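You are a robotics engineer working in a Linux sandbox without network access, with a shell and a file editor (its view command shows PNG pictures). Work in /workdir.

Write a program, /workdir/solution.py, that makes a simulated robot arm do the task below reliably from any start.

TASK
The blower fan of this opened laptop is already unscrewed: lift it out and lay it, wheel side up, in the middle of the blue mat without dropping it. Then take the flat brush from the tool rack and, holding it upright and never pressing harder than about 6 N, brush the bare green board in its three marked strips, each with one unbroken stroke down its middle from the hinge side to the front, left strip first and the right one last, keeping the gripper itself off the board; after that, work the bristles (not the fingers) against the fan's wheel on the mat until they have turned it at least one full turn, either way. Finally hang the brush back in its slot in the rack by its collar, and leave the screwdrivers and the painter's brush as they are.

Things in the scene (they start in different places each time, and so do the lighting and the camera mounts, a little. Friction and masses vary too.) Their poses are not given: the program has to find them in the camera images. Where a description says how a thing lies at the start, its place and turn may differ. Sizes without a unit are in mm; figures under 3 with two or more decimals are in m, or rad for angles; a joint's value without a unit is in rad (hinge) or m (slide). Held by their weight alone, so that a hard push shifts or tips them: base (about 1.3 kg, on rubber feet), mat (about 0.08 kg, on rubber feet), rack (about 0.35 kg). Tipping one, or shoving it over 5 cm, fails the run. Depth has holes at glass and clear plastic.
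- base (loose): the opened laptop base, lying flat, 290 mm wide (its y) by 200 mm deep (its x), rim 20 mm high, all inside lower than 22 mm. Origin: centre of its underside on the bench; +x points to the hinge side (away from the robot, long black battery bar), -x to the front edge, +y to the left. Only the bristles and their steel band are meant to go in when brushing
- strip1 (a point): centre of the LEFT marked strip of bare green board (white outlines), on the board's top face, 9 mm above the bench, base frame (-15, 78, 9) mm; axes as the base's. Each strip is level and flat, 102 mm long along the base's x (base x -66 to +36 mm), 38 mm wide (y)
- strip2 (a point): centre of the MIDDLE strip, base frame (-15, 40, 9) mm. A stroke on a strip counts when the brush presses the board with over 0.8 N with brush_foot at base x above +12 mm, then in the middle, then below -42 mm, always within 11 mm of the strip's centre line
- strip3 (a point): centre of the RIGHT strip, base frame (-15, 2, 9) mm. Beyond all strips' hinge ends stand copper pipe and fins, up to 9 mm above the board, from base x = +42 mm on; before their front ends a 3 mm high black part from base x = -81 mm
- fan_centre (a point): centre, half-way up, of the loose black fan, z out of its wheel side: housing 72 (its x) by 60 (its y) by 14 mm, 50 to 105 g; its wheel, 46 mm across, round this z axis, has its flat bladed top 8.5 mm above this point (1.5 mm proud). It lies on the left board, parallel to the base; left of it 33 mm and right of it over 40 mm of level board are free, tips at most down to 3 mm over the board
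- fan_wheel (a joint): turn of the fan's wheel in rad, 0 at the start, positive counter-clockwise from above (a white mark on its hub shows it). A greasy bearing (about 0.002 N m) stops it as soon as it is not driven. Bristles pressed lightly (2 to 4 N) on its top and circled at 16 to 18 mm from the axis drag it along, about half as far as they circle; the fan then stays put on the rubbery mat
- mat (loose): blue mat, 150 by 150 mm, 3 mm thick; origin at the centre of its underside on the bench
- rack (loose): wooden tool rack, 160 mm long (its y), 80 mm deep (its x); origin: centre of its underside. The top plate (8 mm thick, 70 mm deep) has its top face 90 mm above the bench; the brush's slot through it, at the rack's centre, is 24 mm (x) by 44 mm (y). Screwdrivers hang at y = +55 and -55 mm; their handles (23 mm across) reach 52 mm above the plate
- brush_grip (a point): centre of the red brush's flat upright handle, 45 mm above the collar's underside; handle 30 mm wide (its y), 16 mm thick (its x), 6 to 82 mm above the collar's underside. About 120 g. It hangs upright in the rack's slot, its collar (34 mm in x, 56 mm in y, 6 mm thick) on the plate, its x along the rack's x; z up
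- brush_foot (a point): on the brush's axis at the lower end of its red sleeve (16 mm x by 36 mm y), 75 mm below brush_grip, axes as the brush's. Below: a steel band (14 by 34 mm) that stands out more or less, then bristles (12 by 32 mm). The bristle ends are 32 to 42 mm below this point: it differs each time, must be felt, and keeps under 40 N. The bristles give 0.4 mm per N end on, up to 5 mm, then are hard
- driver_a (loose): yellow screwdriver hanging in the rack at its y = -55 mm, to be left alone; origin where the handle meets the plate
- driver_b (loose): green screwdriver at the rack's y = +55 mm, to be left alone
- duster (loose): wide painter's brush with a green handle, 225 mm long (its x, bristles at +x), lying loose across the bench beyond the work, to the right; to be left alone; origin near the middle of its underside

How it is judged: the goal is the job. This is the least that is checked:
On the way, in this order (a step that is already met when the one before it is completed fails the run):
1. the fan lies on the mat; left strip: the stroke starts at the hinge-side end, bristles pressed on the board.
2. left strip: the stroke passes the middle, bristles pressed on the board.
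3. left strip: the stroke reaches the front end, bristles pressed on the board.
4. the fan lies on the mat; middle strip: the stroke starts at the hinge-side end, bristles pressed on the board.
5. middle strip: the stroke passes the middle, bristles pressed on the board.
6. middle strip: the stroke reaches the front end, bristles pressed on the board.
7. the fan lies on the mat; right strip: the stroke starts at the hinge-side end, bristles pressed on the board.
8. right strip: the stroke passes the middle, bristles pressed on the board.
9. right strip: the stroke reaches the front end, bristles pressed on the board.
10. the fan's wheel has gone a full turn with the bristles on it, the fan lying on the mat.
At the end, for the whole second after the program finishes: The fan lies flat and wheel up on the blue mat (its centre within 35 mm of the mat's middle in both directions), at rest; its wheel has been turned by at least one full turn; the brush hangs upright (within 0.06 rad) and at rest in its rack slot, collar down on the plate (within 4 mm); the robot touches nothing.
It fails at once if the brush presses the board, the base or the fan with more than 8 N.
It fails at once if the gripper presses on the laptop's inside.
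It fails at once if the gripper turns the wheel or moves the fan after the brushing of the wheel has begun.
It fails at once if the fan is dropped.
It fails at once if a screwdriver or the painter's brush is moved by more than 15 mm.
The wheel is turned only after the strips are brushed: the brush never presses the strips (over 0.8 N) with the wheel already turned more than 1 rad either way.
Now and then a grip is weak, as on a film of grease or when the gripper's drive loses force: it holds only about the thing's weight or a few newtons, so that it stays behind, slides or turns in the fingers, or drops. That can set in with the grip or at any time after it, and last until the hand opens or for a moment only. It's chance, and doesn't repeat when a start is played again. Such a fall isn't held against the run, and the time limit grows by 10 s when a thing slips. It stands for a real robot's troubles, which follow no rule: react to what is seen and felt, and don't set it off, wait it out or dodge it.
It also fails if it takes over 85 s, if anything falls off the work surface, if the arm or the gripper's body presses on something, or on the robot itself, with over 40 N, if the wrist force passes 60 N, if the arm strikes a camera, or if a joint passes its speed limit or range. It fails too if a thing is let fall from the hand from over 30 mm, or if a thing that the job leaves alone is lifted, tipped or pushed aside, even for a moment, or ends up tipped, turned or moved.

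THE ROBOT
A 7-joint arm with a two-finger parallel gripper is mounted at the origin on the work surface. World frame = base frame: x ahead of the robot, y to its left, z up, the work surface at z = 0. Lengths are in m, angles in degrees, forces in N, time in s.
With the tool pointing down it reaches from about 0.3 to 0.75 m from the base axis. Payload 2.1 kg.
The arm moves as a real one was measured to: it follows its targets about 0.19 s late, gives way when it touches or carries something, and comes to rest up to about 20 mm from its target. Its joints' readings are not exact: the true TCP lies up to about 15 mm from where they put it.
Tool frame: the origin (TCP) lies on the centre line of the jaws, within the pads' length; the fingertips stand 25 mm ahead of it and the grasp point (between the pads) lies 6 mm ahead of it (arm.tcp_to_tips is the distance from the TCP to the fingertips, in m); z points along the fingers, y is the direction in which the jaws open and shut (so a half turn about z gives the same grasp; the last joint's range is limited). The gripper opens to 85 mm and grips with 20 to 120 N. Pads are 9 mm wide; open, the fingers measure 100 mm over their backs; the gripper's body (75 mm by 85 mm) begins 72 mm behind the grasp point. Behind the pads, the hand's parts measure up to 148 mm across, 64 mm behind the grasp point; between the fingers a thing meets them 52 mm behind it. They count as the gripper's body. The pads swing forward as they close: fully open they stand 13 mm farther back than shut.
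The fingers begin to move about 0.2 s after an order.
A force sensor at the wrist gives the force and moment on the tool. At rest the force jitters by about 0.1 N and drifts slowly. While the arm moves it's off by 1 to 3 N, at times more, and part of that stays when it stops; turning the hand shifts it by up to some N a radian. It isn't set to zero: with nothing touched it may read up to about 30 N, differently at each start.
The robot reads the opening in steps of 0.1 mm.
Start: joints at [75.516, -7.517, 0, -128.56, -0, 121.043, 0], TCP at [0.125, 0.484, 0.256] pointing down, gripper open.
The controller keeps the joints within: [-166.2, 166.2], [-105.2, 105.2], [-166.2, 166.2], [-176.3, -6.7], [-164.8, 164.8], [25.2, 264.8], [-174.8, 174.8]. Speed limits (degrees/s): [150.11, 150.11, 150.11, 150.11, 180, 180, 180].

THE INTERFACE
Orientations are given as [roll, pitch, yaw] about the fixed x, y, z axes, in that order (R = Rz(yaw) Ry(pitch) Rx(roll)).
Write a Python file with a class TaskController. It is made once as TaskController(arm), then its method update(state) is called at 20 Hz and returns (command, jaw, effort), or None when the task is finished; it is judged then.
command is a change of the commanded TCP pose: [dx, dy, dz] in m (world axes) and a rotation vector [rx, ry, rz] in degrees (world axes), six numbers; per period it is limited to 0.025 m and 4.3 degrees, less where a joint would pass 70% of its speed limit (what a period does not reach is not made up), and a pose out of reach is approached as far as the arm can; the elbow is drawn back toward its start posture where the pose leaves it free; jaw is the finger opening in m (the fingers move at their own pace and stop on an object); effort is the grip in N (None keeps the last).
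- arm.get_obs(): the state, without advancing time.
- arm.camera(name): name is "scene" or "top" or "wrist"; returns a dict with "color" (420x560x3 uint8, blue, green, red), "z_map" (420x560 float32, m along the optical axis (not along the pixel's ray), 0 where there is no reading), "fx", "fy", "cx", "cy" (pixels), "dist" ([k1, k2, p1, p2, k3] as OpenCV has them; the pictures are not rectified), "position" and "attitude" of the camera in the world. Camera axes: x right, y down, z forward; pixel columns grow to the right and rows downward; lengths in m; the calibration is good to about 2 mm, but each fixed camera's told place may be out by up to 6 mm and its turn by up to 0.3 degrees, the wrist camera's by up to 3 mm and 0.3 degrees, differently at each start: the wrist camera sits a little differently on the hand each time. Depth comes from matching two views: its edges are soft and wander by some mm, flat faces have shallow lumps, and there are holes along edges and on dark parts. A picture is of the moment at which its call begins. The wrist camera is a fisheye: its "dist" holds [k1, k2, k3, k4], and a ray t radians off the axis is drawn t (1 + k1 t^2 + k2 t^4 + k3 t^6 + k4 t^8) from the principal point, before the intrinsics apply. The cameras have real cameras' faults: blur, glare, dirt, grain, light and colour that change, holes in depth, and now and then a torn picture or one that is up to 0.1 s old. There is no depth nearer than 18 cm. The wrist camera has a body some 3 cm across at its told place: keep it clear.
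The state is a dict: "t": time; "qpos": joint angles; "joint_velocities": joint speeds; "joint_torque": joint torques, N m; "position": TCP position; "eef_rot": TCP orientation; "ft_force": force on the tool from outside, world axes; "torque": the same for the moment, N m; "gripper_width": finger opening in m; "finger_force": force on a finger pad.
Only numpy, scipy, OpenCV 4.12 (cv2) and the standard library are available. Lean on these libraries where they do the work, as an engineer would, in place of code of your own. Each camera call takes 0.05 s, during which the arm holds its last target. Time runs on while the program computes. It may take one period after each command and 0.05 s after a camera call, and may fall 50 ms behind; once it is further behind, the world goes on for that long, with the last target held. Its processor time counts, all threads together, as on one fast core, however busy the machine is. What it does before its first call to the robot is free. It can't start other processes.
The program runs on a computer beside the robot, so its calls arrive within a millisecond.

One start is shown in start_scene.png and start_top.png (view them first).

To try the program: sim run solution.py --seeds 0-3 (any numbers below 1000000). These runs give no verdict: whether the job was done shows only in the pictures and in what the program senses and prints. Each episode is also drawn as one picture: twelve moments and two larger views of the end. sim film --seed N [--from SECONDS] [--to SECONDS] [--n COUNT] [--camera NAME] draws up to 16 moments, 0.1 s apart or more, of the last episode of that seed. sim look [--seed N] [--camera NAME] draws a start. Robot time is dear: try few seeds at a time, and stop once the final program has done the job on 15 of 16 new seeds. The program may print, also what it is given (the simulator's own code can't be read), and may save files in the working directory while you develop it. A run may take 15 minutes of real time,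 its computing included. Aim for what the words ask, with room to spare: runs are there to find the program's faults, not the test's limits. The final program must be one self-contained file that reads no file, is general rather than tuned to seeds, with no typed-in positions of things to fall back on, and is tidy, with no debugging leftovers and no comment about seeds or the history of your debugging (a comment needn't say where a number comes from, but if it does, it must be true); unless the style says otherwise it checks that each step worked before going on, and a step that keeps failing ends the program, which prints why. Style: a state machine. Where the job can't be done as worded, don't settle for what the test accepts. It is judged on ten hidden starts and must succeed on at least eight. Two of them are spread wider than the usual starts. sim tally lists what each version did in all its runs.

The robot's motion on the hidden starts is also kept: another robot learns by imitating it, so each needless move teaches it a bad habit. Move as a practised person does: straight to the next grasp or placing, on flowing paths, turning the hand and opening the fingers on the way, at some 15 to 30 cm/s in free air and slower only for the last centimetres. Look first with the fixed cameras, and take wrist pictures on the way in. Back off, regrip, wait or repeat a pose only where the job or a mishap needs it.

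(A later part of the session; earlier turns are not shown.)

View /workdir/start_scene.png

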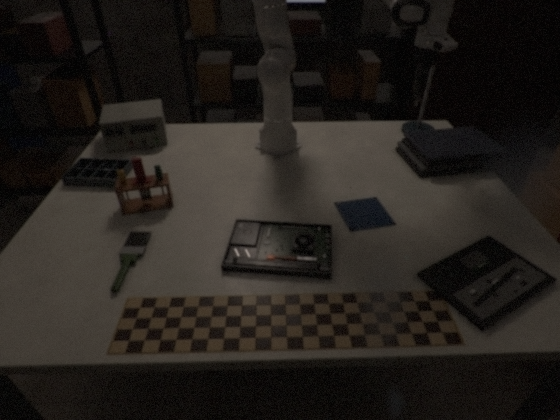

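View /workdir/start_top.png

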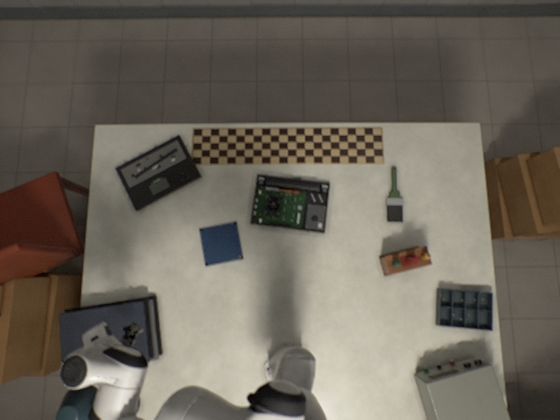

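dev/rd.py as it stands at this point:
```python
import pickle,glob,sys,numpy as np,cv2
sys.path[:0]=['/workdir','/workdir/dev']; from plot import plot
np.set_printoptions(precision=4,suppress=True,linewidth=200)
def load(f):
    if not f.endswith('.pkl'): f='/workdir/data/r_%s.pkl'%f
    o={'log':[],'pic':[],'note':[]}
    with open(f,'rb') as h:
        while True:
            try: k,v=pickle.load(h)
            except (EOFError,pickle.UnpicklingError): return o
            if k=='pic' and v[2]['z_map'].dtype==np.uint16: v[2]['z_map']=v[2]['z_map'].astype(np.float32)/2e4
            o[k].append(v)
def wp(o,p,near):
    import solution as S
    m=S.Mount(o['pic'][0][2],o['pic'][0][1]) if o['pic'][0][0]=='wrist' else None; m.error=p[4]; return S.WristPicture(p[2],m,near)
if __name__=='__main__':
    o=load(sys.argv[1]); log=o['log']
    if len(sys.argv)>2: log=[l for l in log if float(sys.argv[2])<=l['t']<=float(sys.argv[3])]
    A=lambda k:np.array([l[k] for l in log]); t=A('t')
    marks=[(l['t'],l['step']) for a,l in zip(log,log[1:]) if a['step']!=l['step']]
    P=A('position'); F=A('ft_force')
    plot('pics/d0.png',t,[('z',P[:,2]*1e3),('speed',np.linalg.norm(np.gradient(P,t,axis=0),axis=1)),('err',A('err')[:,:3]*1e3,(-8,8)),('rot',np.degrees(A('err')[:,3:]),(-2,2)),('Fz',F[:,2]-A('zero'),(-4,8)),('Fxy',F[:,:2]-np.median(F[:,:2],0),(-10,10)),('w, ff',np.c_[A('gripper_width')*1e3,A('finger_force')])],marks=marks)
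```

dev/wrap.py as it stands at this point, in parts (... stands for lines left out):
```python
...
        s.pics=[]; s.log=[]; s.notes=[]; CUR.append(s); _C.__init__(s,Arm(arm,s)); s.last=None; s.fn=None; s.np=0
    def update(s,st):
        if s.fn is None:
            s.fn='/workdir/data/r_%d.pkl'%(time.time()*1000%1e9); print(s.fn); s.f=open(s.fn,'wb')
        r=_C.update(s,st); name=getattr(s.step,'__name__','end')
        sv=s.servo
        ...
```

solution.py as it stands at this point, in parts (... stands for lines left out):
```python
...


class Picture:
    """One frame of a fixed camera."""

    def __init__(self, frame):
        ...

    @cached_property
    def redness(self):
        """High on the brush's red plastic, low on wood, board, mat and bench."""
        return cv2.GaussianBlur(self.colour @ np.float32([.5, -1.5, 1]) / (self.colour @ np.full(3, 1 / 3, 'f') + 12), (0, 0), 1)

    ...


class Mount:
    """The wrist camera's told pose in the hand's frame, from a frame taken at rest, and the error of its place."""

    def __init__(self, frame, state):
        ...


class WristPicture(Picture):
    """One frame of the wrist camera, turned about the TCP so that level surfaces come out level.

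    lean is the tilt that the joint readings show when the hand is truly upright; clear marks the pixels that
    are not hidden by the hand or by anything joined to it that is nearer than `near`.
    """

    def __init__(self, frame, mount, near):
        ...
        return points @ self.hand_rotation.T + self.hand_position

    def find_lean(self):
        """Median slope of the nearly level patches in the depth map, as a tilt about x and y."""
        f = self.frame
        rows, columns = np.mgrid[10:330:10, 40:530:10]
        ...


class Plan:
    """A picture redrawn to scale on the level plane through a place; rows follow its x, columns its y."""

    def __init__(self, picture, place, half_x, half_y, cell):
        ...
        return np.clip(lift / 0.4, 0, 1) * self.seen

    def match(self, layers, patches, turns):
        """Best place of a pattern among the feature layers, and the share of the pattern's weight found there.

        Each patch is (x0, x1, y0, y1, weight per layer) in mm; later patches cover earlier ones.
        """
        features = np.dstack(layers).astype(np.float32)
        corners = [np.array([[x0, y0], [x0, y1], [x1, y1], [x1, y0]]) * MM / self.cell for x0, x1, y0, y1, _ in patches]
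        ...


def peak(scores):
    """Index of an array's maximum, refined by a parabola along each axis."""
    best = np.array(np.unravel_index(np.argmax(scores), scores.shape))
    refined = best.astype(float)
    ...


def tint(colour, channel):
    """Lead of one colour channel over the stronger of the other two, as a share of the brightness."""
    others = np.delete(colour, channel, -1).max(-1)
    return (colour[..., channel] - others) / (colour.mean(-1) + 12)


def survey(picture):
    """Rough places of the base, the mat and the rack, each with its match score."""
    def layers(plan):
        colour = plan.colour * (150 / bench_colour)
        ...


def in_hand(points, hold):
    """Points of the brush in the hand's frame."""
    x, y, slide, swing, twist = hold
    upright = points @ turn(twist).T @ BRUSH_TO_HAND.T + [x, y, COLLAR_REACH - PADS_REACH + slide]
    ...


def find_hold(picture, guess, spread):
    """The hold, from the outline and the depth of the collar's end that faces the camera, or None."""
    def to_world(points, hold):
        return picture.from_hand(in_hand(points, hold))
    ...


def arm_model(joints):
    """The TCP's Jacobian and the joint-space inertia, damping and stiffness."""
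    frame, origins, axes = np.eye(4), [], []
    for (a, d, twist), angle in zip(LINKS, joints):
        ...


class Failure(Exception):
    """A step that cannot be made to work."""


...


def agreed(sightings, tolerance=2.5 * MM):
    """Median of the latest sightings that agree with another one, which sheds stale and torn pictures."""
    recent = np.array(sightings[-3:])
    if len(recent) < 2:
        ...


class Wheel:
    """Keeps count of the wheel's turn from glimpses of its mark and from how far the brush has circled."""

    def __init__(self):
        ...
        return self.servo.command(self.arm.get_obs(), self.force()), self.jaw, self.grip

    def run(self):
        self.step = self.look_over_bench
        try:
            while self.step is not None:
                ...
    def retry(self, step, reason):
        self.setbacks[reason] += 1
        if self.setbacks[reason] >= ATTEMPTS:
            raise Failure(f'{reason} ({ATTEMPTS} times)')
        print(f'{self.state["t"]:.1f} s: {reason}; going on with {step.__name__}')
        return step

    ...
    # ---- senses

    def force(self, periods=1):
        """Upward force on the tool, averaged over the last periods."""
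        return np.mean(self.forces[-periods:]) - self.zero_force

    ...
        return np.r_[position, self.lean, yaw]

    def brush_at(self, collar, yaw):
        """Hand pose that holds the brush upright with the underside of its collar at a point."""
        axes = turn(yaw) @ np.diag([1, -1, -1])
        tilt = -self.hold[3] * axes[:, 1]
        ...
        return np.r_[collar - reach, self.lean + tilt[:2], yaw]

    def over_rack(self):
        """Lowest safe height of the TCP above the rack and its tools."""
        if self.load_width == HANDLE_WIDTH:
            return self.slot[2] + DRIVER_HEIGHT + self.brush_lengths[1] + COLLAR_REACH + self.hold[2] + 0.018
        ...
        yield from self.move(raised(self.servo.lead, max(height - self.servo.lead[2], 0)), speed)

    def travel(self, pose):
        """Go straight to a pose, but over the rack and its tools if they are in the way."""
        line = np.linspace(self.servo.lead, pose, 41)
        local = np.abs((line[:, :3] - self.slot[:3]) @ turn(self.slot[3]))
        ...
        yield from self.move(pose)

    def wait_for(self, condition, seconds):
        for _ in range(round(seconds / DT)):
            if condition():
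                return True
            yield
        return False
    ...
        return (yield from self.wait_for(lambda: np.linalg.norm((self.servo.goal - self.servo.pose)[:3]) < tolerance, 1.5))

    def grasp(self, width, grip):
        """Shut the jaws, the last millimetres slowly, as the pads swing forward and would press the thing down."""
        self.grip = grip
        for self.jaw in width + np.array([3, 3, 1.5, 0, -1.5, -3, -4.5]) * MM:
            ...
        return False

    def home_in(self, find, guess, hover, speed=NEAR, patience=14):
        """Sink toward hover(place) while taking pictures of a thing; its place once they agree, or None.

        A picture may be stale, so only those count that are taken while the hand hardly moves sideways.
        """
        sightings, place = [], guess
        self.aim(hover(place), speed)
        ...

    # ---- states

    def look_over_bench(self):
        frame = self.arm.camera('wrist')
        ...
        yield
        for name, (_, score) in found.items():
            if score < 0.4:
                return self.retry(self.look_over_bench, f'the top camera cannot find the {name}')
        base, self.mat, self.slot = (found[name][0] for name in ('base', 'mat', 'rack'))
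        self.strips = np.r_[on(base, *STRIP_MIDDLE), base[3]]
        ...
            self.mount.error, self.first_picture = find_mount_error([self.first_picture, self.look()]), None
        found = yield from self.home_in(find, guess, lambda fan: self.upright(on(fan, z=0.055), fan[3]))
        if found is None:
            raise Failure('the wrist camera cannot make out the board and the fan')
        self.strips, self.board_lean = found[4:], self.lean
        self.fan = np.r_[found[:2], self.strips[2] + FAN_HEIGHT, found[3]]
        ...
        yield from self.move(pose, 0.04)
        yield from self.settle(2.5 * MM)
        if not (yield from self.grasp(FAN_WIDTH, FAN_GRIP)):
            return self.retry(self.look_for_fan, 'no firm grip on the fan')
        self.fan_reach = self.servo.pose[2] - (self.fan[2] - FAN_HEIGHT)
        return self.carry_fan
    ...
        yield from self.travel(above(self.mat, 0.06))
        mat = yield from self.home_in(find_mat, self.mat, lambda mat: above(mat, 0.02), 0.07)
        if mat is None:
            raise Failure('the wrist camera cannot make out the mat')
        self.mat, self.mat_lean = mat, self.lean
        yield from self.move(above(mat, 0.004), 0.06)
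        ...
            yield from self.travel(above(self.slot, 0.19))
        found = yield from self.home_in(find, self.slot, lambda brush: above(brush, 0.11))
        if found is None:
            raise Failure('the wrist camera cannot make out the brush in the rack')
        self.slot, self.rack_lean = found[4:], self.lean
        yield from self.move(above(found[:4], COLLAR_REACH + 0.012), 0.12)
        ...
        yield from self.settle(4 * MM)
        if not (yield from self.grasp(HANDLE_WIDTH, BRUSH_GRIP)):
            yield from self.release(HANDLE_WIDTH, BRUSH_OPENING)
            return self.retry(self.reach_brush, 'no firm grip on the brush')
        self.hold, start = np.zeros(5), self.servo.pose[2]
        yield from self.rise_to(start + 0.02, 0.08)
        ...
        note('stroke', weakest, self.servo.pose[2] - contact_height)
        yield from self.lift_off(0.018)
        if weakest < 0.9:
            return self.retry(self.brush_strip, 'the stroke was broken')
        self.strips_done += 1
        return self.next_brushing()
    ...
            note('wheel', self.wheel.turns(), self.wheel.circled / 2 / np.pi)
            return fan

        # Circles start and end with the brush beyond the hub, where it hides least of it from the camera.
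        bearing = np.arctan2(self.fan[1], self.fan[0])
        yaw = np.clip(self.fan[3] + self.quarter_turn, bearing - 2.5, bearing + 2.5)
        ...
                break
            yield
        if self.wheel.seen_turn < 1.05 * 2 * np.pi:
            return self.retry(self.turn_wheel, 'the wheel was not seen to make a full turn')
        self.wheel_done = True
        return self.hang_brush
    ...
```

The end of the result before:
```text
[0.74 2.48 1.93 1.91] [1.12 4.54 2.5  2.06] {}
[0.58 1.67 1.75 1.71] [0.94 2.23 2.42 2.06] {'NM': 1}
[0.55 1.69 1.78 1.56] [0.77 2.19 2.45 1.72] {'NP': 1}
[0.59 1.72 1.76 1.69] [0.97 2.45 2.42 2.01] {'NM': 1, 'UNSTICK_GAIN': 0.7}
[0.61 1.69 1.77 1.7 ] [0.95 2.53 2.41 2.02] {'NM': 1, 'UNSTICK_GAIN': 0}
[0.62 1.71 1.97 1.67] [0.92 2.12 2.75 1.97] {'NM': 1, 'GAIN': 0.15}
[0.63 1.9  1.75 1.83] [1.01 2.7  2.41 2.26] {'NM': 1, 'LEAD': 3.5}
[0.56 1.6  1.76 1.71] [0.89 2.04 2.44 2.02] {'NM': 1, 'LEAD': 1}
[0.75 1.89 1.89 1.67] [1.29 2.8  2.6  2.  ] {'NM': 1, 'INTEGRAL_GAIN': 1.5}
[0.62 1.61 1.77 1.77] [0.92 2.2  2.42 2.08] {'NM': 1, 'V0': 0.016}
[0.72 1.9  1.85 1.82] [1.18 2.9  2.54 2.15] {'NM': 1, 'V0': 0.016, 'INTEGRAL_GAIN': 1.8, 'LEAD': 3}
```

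```bash
cd /workdir; cp solution.py dev/v1_solution.py; cat > solution.py <<'E'
"""Lay a laptop's fan on the mat, brush the board's three strips and the fan's wheel, and hang the brush up.

A state machine (TaskController) runs the job. The top camera finds the things roughly, and wrist pictures taken
on the way in find them exactly. A model-based servo (Servo) cancels the arm's lag and joint friction, so that it
follows smooth paths and can press lightly.

Lengths are in m and angles in rad, except in patterns and outlines, which are written in mm.
A place is [x, y, z, yaw]; a hand pose is [x, y, z, tilt about x, tilt about y, yaw].
"""
import itertools
from collections import Counter
from functools import cached_property

import cv2
import numpy as np
from scipy.spatial.transform import Rotation

MM = 0.001
DT = 0.05
TURN = 2 * np.pi
BLUE, GREEN, RED = range(3)

BOARD_TOP, MAT_TOP, PLATE_TOP = 9 * MM, 3 * MM, 90 * MM
STRIPS_CENTRE = np.array([-15, 40]) * MM         # in the base's frame
STRIP_OFFSETS = np.array([38, 0, -38]) * MM      # left to right, from that centre
FAN_WIDTH, FAN_HEIGHT, WHEEL_PROUD = 60 * MM, 14 * MM, 1.5 * MM
HANDLE_WIDTH = 16 * MM
DRIVER_HEIGHT, HANDLE_HEIGHT = 52 * MM, 82 * MM  # above the rack's plate


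# ================================================================================================== geometry

def turn(yaw):
    c, s = np.cos(yaw), np.sin(yaw)
    return np.array([[c, -s, 0], [s, c, 0], [0, 0, 1]])


def on(place, x=0., y=0., z=0.):
    """World position of a point given in the frame of a place."""
    return place[:3] + turn(place[3]) @ [x, y, z]


def raised(pose, height):
    return pose + [0, 0, height, 0, 0, 0]


def apart(a, b):
    """Distance as seen from above."""
    return np.linalg.norm(a[:2] - b[:2])


def wrap(angle, period=TURN):
    return (angle + period / 2) % period - period / 2


def sweep(limit, step):
    """Angles in rad from -limit to +limit degrees."""
    return np.radians(np.arange(-limit, limit + step / 2, step))


def euler(angles):
    return Rotation.from_euler('xyz', angles, degrees=True)


# ================================================================================================== pictures

def sample(image, pixels, interpolation=cv2.INTER_LINEAR):
    return cv2.remap(image, pixels.astype(np.float32), None, interpolation)


def tint(colour, channel):
    """Lead of one colour channel over the stronger of the other two, as a share of the brightness."""
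    return (colour[..., channel] - np.delete(colour, channel, -1).max(-1)) / (colour.mean(-1) + 12)


def signed(values, threshold, width):
    """Soft threshold: -1 well below it, +1 well above."""
    return np.clip((values - threshold) / width, -1, 1)


def peak(scores):
    """Index of an array's maximum, refined by a parabola along each axis."""
    best = np.array(np.unravel_index(np.argmax(scores), scores.shape))
    refined = best.astype(float)
    for axis, step in enumerate(np.eye(scores.ndim, dtype=int)):
        if 0 < best[axis] < scores.shape[axis] - 1:
            before, at, after = (scores[tuple(best + k * step)] for k in (-1, 0, 1))
            refined[axis] += (after - before) / (2 * (2 * at - before - after) + 1e-12)
    return refined


class Picture:
    """One frame of a fixed camera."""

    def __init__(self, frame):
        self.frame = frame
        self.colour = frame['color'].astype(np.float32)
        self.rotation = euler(frame['attitude']).as_matrix()
        self.position = np.array(frame['position'])
        self.clear = np.ones(frame['z_map'].shape, np.uint8)

    def distort(self, x, y):
        k, r2 = self.frame['dist'], x * x + y * y
        gain = np.polyval([k[4], k[1], k[0], 1], r2)
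        return (x * gain + 2 * k[2] * x * y + k[3] * (r2 + 2 * x * x),
                y * gain + 2 * k[3] * x * y + k[2] * (r2 + 2 * y * y))

    def pixels(self, points):
        local, f = (points - self.position) @ self.rotation, self.frame
        u, v = self.distort(local[..., 0] / local[..., 2], local[..., 1] / local[..., 2])
        return np.stack([u * f['fx'] + f['cx'], v * f['fy'] + f['cy']], -1)

    def depths(self, points):
        return (points - self.position) @ self.rotation[:, 2]


class Mount:
    """The wrist camera's told pose in the hand's frame, from a frame taken at rest, and the error of its place."""

    def __init__(self, frame, state):
        from_world = euler(state['eef_rot']).inv()
        self.rotation = (from_world * euler(frame['attitude'])).as_matrix()
        self.position = from_world.apply(frame['position'] - state['position'])
        self.error, self.estimates = np.zeros(3), []

    def refine(self, picture):
        """Take in what a picture of the open fingers says about the error."""
        estimate = find_mount_error(picture, self.error)
        if estimate is not None:
            self.estimates.append(estimate)
            self.error = np.clip(np.median(self.estimates, 0), -3 * MM, 3 * MM)


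class WristPicture(Picture):
    """One frame of the wrist camera, turned about the TCP so that level surfaces come out level.

    lean is the tilt that the joint readings show when the hand is truly upright. clear marks the pixels not
    hidden by the hand, which is taken to be all that is nearer than `near` and joined to the picture's lower edge.
    """

    def __init__(self, frame, mount, near):
        super().__init__(frame)
        self.hand_position = self.position - self.rotation @ mount.rotation.T @ mount.position
        self.lean = self.find_lean()
        self.rotation = Rotation.from_rotvec([*-self.lean, 0]).as_matrix() @ self.rotation
        self.hand_rotation = self.rotation @ mount.rotation.T
        self.position = self.from_hand(mount.position + mount.error)
        close = cv2.morphologyEx(np.uint8(frame['z_map'] < near), cv2.MORPH_OPEN, np.ones((5, 5)))
        labels = cv2.connectedComponents(close)[1]
        hand = np.isin(labels, np.unique(labels[-1])) & (close > 0)
        self.clear = cv2.erode(np.uint8(~hand), np.ones((7, 7)))

    def distort(self, x, y):
        radius = np.hypot(x, y) + 1e-9
        angle = np.arctan(radius)
        gain = angle * np.polyval([*self.frame['dist'][::-1], 1], angle ** 2) / radius
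        return x * gain, y * gain

    def from_hand(self, points):
        return points @ self.hand_rotation.T + self.hand_position

    @cached_property
    def redness(self):
        """High on the brush's red plastic, low on wood, board, mat and bench."""
        blue, green, red = cv2.split(self.colour)
        return cv2.GaussianBlur((red - 1.5 * green + 0.5 * blue) / ((red + green + blue) / 3 + 12), (0, 0), 1)

    def find_lean(self):
        """Median slope of the nearly level patches in the depth map, as a tilt about x and y."""
        f = self.frame
        rows, columns = np.mgrid[10:330:10, 40:530:10]
        matrix = np.array([[f['fx'], 0, f['cx']], [0, f['fy'], f['cy']], [0, 0, 1]])
        rays = cv2.fisheye.undistortPoints(np.dstack([columns, rows]).reshape(1, -1, 2) * 1., matrix, f['dist'])
        rays = np.dstack([rays.reshape(*rows.shape, 2), np.ones(rows.shape)])
        depth = f['z_map'][rows, columns][..., None]
        points = rays * np.where(depth > 0, depth, np.nan) @ self.rotation.T
        normals = np.cross(points[6:, 6:] - points[:-6, :-6], points[6:, :-6] - points[:-6, 6:]).reshape(-1, 3)
        slopes, slope = normals[:, :2] / normals[:, 2:], np.zeros(2)
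        for band in (0.08, 0.03):
            level = np.linalg.norm(slopes - slope, axis=1) < band
            if level.sum() > 20:
                slope = np.median(slopes[level], 0)
        return np.array([-slope[1], slope[0]])


class Plan:
    """A picture redrawn to scale on the level plane through a place; rows follow its x, columns its y."""

    def __init__(self, picture, place, half_x, half_y, cell):
        self.place, self.cell = np.array(place), cell
        xs, ys = (np.arange(-round(half / cell), round(half / cell) + 1) * cell for half in (half_x, half_y))
        self.x, self.y = np.meshgrid(xs, ys, indexing='ij')
        points = np.dstack([self.x, self.y, 0 * self.x]) @ turn(place[3]).T + place[:3]
        pixels = picture.pixels(points)
        self.colour = sample(picture.colour, pixels)
        self.seen = sample(picture.clear, pixels, cv2.INTER_NEAREST) > 0
        measured = sample(picture.frame['z_map'], pixels, cv2.INTER_NEAREST)
        self.ranged = self.seen & (measured > 0)
        self.height = (picture.position[2] - place[2]) * (1 - measured / picture.depths(points)) * self.ranged

    def spots(self, size):
        """How much brighter than its surroundings each cell is (0 to 1), for marks narrower than size."""
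        width = 2 * round(size / self.cell / 2) + 1
        lift = cv2.morphologyEx(np.log(self.colour.mean(2) + 12), cv2.MORPH_TOPHAT, np.ones((width, width)))
        return np.clip(lift / 0.4, 0, 1) * self.seen

    def spot_near(self, mask, centre, radius):
        """Centre of the mask's largest spot within a radius of a point, or None."""
        window = np.hypot(self.x - centre[0], self.y - centre[1]) < radius
        count, _, stats, centres = cv2.connectedComponentsWithStats(np.uint8(window & mask))
        areas = stats[1:, cv2.CC_STAT_AREA] * self.cell ** 2
        if count < 2 or areas.max() < 7 * MM ** 2:
            return None
        return (centres[1 + areas.argmax(), ::-1] - np.array(mask.shape) // 2) * self.cell

    def plane(self, region):
        """World height at the plan's centre and slopes along its x and y of a region's depth readings, or None."""
        region = region & self.ranged
        if region.sum() < 40:
            return None
        design, heights = np.c_[np.ones(region.sum()), self.x[region], self.y[region]], self.height[region]
        plane = np.array([np.median(heights), 0, 0])
        for band in (4 * MM, 2 * MM, 1.2 * MM):
            kept = np.abs(heights - design @ plane) < band
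            plane = np.linalg.lstsq(design[kept], heights[kept], rcond=None)[0]
        return plane + [self.place[2], 0, 0]

    def match(self, layers, patches, angles):
        """Best place of a pattern among the feature layers, and the share of the pattern's weight found there.

        Each patch is (x0, x1, y0, y1, weight per layer); later patches cover earlier ones.
        """
        features = np.dstack(layers).astype(np.float32)
        boxes = np.array([patch[:4] for patch in patches]) * MM / self.cell
        corners = np.vstack([boxes[:, pair] for pair in ([0, 2], [0, 3], [1, 2], [1, 3])])
        half = np.max([np.abs(corners @ turn(angle)[:2, :2].T).max(0) for angle in angles], 0).astype(int) + 2
        extent = int(np.abs(boxes).max()) + 2
        fine = np.zeros((4 * (2 * extent + 1),) * 2 + (len(layers),), np.float32)
        for (r0, r1, c0, c1), patch in zip(np.round(4 * (boxes + extent + 0.5)).astype(int), patches):
            fine[r0:r1, c0:c1] = patch[4]
        pattern = cv2.resize(fine, (2 * extent + 1,) * 2, interpolation=cv2.INTER_AREA)
        scores = []
        for angle in angles:
            warp = cv2.getRotationMatrix2D((extent, extent), np.degrees(angle), 1)
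            warp[:, 2] += half[::-1] - extent
            turned = cv2.warpAffine(pattern, warp, tuple(2 * half[::-1] + 1))
            scores.append(cv2.matchTemplate(features, turned, cv2.TM_CCORR))
        scores = np.array(scores) / np.abs(pattern).sum()
        index, *cell = peak(scores)
        offset = (cell + half - np.array(self.x.shape) // 2) * self.cell
        yaw = self.place[3] + np.interp(index, np.arange(len(angles)), angles)
        return np.r_[on(self.place, *offset), yaw], scores.max()


def along(segments, spacing):
    """Points spread over line segments, each paired with one a little farther along."""
    pairs = []
    for start, end in np.array(segments) * MM:
        length = np.linalg.norm(end - start)
        count = max(2, round(length / spacing))
        points = start + np.outer((np.arange(count) + 0.5) / count, end - start)
        pairs.append(np.stack([points, points + (end - start) / length * MM], 1))
    return np.vstack(pairs)


def normals_of(pixel_pairs):
    normals = (pixel_pairs[:, 1] - pixel_pairs[:, 0]) @ [[0, 1], [-1, 0]]
    return normals / np.linalg.norm(normals, axis=1, keepdims=True)


def fit_lines(pixels_at, strength_at, start, spread, reaches):
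    """Fit pose parameters, each expected within its spread, so that a line model lies on a picture's lines.

    pixels_at(parameters) projects the model's point pairs; strength_at(pixels) rates the samples of a short
    scan across each line. Returns the parameters and the share of points that found their line.
    """
    values = np.array(start, float)
    for reach in reaches:
        pixels = pixels_at(values)
        normals, steps = normals_of(pixels), np.arange(-reach - 1, reach + 1.25, 0.5)
        strength = strength_at(pixels[:, :1] + steps[:, None] * normals[:, None])[:, 1:-1]
        usable = strength.max(1) > 1
        if usable.sum() < 3 * len(values):
            return values, 0.
        weights = np.clip(strength - 0.6 * strength.max(1, keepdims=True), 0, None)
        weights *= np.abs(np.arange(strength.shape[1]) - strength.argmax(1)[:, None]) <= 3
        offsets = (weights @ steps[1:-1])[usable] / weights.sum(1)[usable]
        slopes = np.array([((pixels_at(values + nudge) - pixels)[:, 0] * normals).sum(1)[usable] * 100
                           for nudge in np.diag(spread) / 100]).T
        change = np.zeros(len(values))
        for _ in range(5):
            trust = 1 / (1 + ((slopes @ change - offsets) / (reach / 4)) ** 2)
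            change = np.linalg.solve(slopes.T * trust @ slopes + np.eye(len(values)),
                                     slopes.T * trust @ offsets - (values - start) / spread)
        values = values + change * spread
    return values, np.sum(np.abs(slopes @ change - offsets) < 1.2) / len(pixels)


# ================================================================================================== top camera

# Layers: dark, green, blue, tall.
BASE_FROM_ABOVE = [(-115, 115, -160, 160, (-1, 0, 0, 0)), (-100, 100, -145, 145, (.5, 0, 0, 0)),
                   (55, 100, -145, 145, (1, -1, 0, 0)), (-85, 45, -135, -70, (0, -1, 0, 0)),
                   (-85, 40, -50, 130, (0, 1, 0, 0)), (-50, 20, 35, 95, (.5, 0, 0, 0))]
MAT_FROM_ABOVE = [(-95, 95, -95, 95, (-1, 0, -1, 0)), (-75, 75, -75, 75, (1, 0, 1, -1))]
RACK_FROM_ABOVE = [(-60, 60, -105, 105, (0, 0, 0, -1)), (-37, 37, -82, 82, (0, -.3, -.3, 1))]
WORKSPACE = np.array([0.5, 0, 0, 0])


def survey(picture):
    """Rough places of the base, the mat and the rack, each with its match score."""
    def layers(plan):
        colour = plan.colour * (150 / bench_colour)
        return [-signed(colour.mean(2), 108, 15), signed(tint(colour, GREEN), 0.06, 0.06),
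                signed(tint(colour, BLUE), 0.08, 0.08), signed(plan.height + plan.place[2], 0.05, 0.02) * plan.ranged]

    bench = Plan(picture, WORKSPACE, 0.3, 0.5, 10 * MM).colour
    bench_colour = np.median(bench[bench.mean(2) >= np.percentile(bench.mean(2), 30)], 0)
    found = {}
    for name, level, patches, limit in (('base', BOARD_TOP, BASE_FROM_ABOVE, 60), ('mat', MAT_TOP, MAT_FROM_ABOVE, 45),
                                        ('rack', PLATE_TOP, RACK_FROM_ABOVE, 75)):
        wide = Plan(picture, WORKSPACE + [0, 0, level, 0], 0.46, 0.74, 8 * MM)
        place, _ = wide.match(layers(wide), patches, sweep(limit, 7.5))
        near = Plan(picture, place, 0.17, 0.21, 3 * MM)
        found[name] = near.match(layers(near), patches, sweep(7.5, 2.5))
    return found


# ================================================================================================== wrist camera

# Edges of the open fingertips in the hand's frame. The fit reads FINGER_BIAS more than touching a surface does.
FINGER_POINTS = along([[(x0, side * y0, z0), (x1, side * y1, z1)] for side in (-1, 1) for x0, y0, z0, x1, y1, z1 in (
    (-4.5, 42.5, 12, 4.5, 42.5, 12), (4.5, 42.5, 12, 4.5, 42.5, -8), (-4.5, 42.5, 12, -4.5, 49, 12))], 0.7 * MM)
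FINGER_BIAS = np.array([0, 0, 2 * MM])
MOUNT_ERRORS = np.array(list(itertools.product(np.arange(-3.5, 4, .5), np.arange(-3.5, 4, .5), range(-4, 5)))) * MM


def find_mount_error(picture, assumed):
    """How far the wrist camera sits from its told place, along the hand's axes, or None."""
    def pixels_at(error):
        return picture.pixels(picture.from_hand(FINGER_POINTS - FINGER_BIAS + assumed - error))

    def contrast(scan):
        gradient = np.gradient(np.log(sample(picture.colour, scan) + 12), axis=1)
        return np.minimum(np.linalg.norm(gradient, axis=2) / 0.015, 6)

    pixels = pixels_at(np.zeros(3))
    normals, steps = normals_of(pixels), np.arange(-14, 14.25, 0.5)
    slopes = np.array([((pixels_at(nudge) - pixels)[:, 0] * normals).sum(1) / MM for nudge in np.eye(3) * MM])
    columns = np.clip(np.round(2 * (MOUNT_ERRORS @ slopes - steps[0])), 0, len(steps) - 1).astype(int)
    strength = contrast(pixels[:, :1] + steps[:, None] * normals[:, None])
    best = MOUNT_ERRORS[strength[np.arange(len(pixels)), columns].sum(1).argmax()]
    error, share = fit_lines(pixels_at, contrast, best, np.full(3, 3 * MM), (2, 2))
    return error if share > 0.6 else None


STRIP_LINES = [(x, x, -57, 57) for x in (-51, 51)] + [(-51, 51, y, y) for y in (-57, -19, 19, 57)]
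STRIP_PATTERN = [(x0 - half, x1 + half, y0 - half, y1 + half, weight)
                 for half, weight in ((3, -.3), (1, 1)) for x0, x1, y0, y1 in STRIP_LINES]
STRIP_POINTS = along([[(x0, y0, 0), (x1, y1, 0)] for x0, x1, y0, y1 in STRIP_LINES], 4 * MM)


def find_strips(picture, guess, reach):
    """Centre of the middle strip on the board's top face, or None."""
    rough = Plan(picture, guess, 0.06, 0.08, 2 * MM)
    board = rough.plane(tint(rough.colour, GREEN) > 0.05)
    if board is None:
        return None
    plan = Plan(picture, np.r_[guess[:2], board[0], guess[3]], 0.062 + reach, 0.068 + reach, 1 * MM)
    place, _ = plan.match([plan.spots(4 * MM)], STRIP_PATTERN, sweep(6, 1.5))
    pixels = picture.pixels(STRIP_POINTS @ turn(place[3]).T + place[:3])
    points = STRIP_POINTS[sample(picture.clear, pixels, cv2.INTER_NEAREST).all(1)]
    if len(points) < 30:
        return None
    lines = cv2.morphologyEx(np.log(picture.colour[..., RED] + 12), cv2.MORPH_TOPHAT, np.ones((7, 7))) / 0.1
    place, share = fit_lines(lambda v: picture.pixels(points @ turn(v[3]).T + v[:3]), lambda scan: sample(lines, scan),
                             place, np.array([.01, .01, .003, .05]), (4, 3))
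    return np.r_[place[:2], board[0], place[3]] if share > 0.5 else None


SCREWS = np.array([[31, 25], [-31, 25], [-31, -25]])
# Layers: level with the fan's top, bright spot.
FAN_PATTERN = ([(-44, 44, -38, 38, (-1, 0)), (-36, 36, -30, 30, (1, -1)), (-26, 32, -25, 25, (0, 0))]
               + [(x - 2.5, x + 2.5, y - 2.5, y + 2.5, (1, 20)) for x, y in SCREWS])


def match_fan(picture, guess, reach, cell, angles):
    plan = Plan(picture, guess, 0.06 + reach, 0.06 + reach, cell)
    level = -signed(np.abs(plan.height), 7 * MM, 2 * MM) * plan.ranged
    return plan.match([level, plan.spots(7 * MM)], FAN_PATTERN, angles)


def housing_top(plan):
    return plan.plane((np.abs(plan.x) < 34 * MM) & (np.abs(plan.y) < 28 * MM) & (np.hypot(plan.x, plan.y) > 28 * MM))


def find_fan(picture, guess, reach=0.015):
    """Centre of the housing's top face, from its outline and the screws on its wheel side, or None."""
    place, score = match_fan(picture, guess, reach, 1.25 * MM, sweep(12, 4))
    plan = Plan(picture, place, 0.042, 0.036, 0.5 * MM)
    spots, top = plan.spots(7 * MM) > 0.6, housing_top(plan)
    pairs = [(screw, plan.spot_near(spots, screw, 5 * MM)) for screw in SCREWS * MM]
    pairs = np.array([pair for pair in pairs if pair[1] is not None])
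    if score < 0.2 or len(pairs) < 2 or top is None:
        return None
    model, seen = (pairs @ [1, 1j]).T
    scale, centre = np.polyfit(model, seen, 1)
    if abs(abs(scale) - 1) > 0.06:
        return None
    ray = on(place, centre.real, centre.imag) - picture.position
    return np.r_[(picture.position + ray / abs(scale))[:2], top[0], place[3] + np.angle(scale)]


def find_fallen_fan(picture, around, bench):
    """The fan, lying wheel up at any turn on the bench, the mat or the laptop, or None."""
    matches = [match_fan(picture, np.r_[around[:2], bench + FAN_HEIGHT + support, 0], 0.11, 2.5 * MM, sweep(180, 9))
               for support in (1.5 * MM, 10 * MM, 19 * MM)]
    fans = (find_fan(picture, place) for place, _ in sorted(matches, key=lambda match: -match[1]))
    return next((fan for fan in fans if fan is not None), None)


def find_fan_footing(picture, fan):
    """The fan's tilt about x and y, and how far below its top the things beside it lie; or None."""
    plan = Plan(picture, fan, 0.04, 0.055, 1 * MM)
    top = housing_top(plan)
    beside = plan.ranged & (np.abs(plan.x) < 8 * MM) & (np.abs(np.abs(plan.y) - 41 * MM) < 6 * MM)
    if top is None or not beside.any():
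        return None
    below = top[0] - fan[2] + top[1] * plan.x + top[2] * plan.y - plan.height
    return turn(fan[3])[:2, :2] @ [top[2], -top[1]], np.percentile(below[beside], 3)


def find_mark(picture, fan):
    """Bearing of the white mark on the wheel's hub, or None if the brush hides it."""
    plan = Plan(picture, np.r_[on(fan, z=WHEEL_PROUD), 0], 0.012, 0.012, 0.5 * MM)
    hub = (np.hypot(plan.x, plan.y) < 9.5 * MM) & (tint(plan.colour, RED) < 0.25)
    if hub.sum() * plan.cell ** 2 < 50 * MM ** 2:
        return None
    grey = plan.colour.min(2) + 4
    mark = plan.spot_near(hub & (grey > 1.45 * np.median(grey[hub])), (0, 0), 10 * MM)
    return None if mark is None or np.hypot(*mark) < 4.5 * MM else np.arctan2(mark[1], mark[0])


MAT_PATTERN = [(-90, 90, -90, 90, -1), (-75, 75, -75, 75, 1), (-55, 55, -55, 55, .1)]
PLATE_PATTERN = [(-45, 45, -90, 90, -1), (-35, 35, -80, 80, 1), (-25, 25, -70, 70, 0)]


def find_mat(picture, guess):
    """Centre of the mat's top face, or None."""
    rough = Plan(picture, guess, 0.1, 0.1, 3 * MM)
    top = rough.plane(tint(rough.colour, BLUE) > 0.1)
    if top is None:
        return None
    plan = Plan(picture, np.r_[guess[:2], top[0], guess[3]], 0.135, 0.135, 2.5 * MM)
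    place, score = plan.match([signed(tint(plan.colour, BLUE), 0.1, 0.05) * plan.seen], MAT_PATTERN, sweep(6, 3))
    return place if score > 0.2 else None


def find_slot(picture, guess):
    """Centre of the rack's slot on the plate's top face, or None."""
    rough = Plan(picture, guess, 0.05, 0.09, 2 * MM)
    top = rough.plane((np.abs(rough.height) < 0.025) & (tint(rough.colour, RED) > 0.05))
    if top is None:
        return None
    plan = Plan(picture, np.r_[guess[:2], top[0], guess[3]], 0.09, 0.13, 1.5 * MM)
    place, score = plan.match([signed(plan.height, -15 * MM, 8 * MM) * plan.ranged], PLATE_PATTERN, sweep(8, 2))
    return place if score > 0.35 else None


# The brush's origin is the middle of its collar's underside.
BRUSH_BOXES = [np.array(list(itertools.product((-x, x), (-y, y), z))) for x, y, z in ((17, 28, (0, 6)), (8, 15, (6, 82)))]
BRUSH_POINTS = along([(a, b) for box in BRUSH_BOXES for a, b in itertools.combinations(box, 2)
                      if np.count_nonzero(a - b) == 1], 2 * MM)
COLLAR_END = BRUSH_POINTS[(BRUSH_POINTS[:, 0, 1] < -10 * MM) & (BRUSH_POINTS[:, 0, 2] < 6.1 * MM)]
COLLAR_FACE = np.array([[(x, y, 6) for x in range(-12, 13, 2)] for y in range(-24, -18)]) * MM
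COLLAR_LIP = np.array([[(x, y, z) for x in range(-12, 13, 2)] for y, z in ((-26, 6), (-31, 0))]) * MM


def fit_brush(picture, points, to_world, values, spread, reaches):
    """Fit those of the points that lie on the brush's outline; to_world(points, values) poses the brush."""
    for reach in reaches:
        shape = np.zeros(picture.clear.shape, np.float32)
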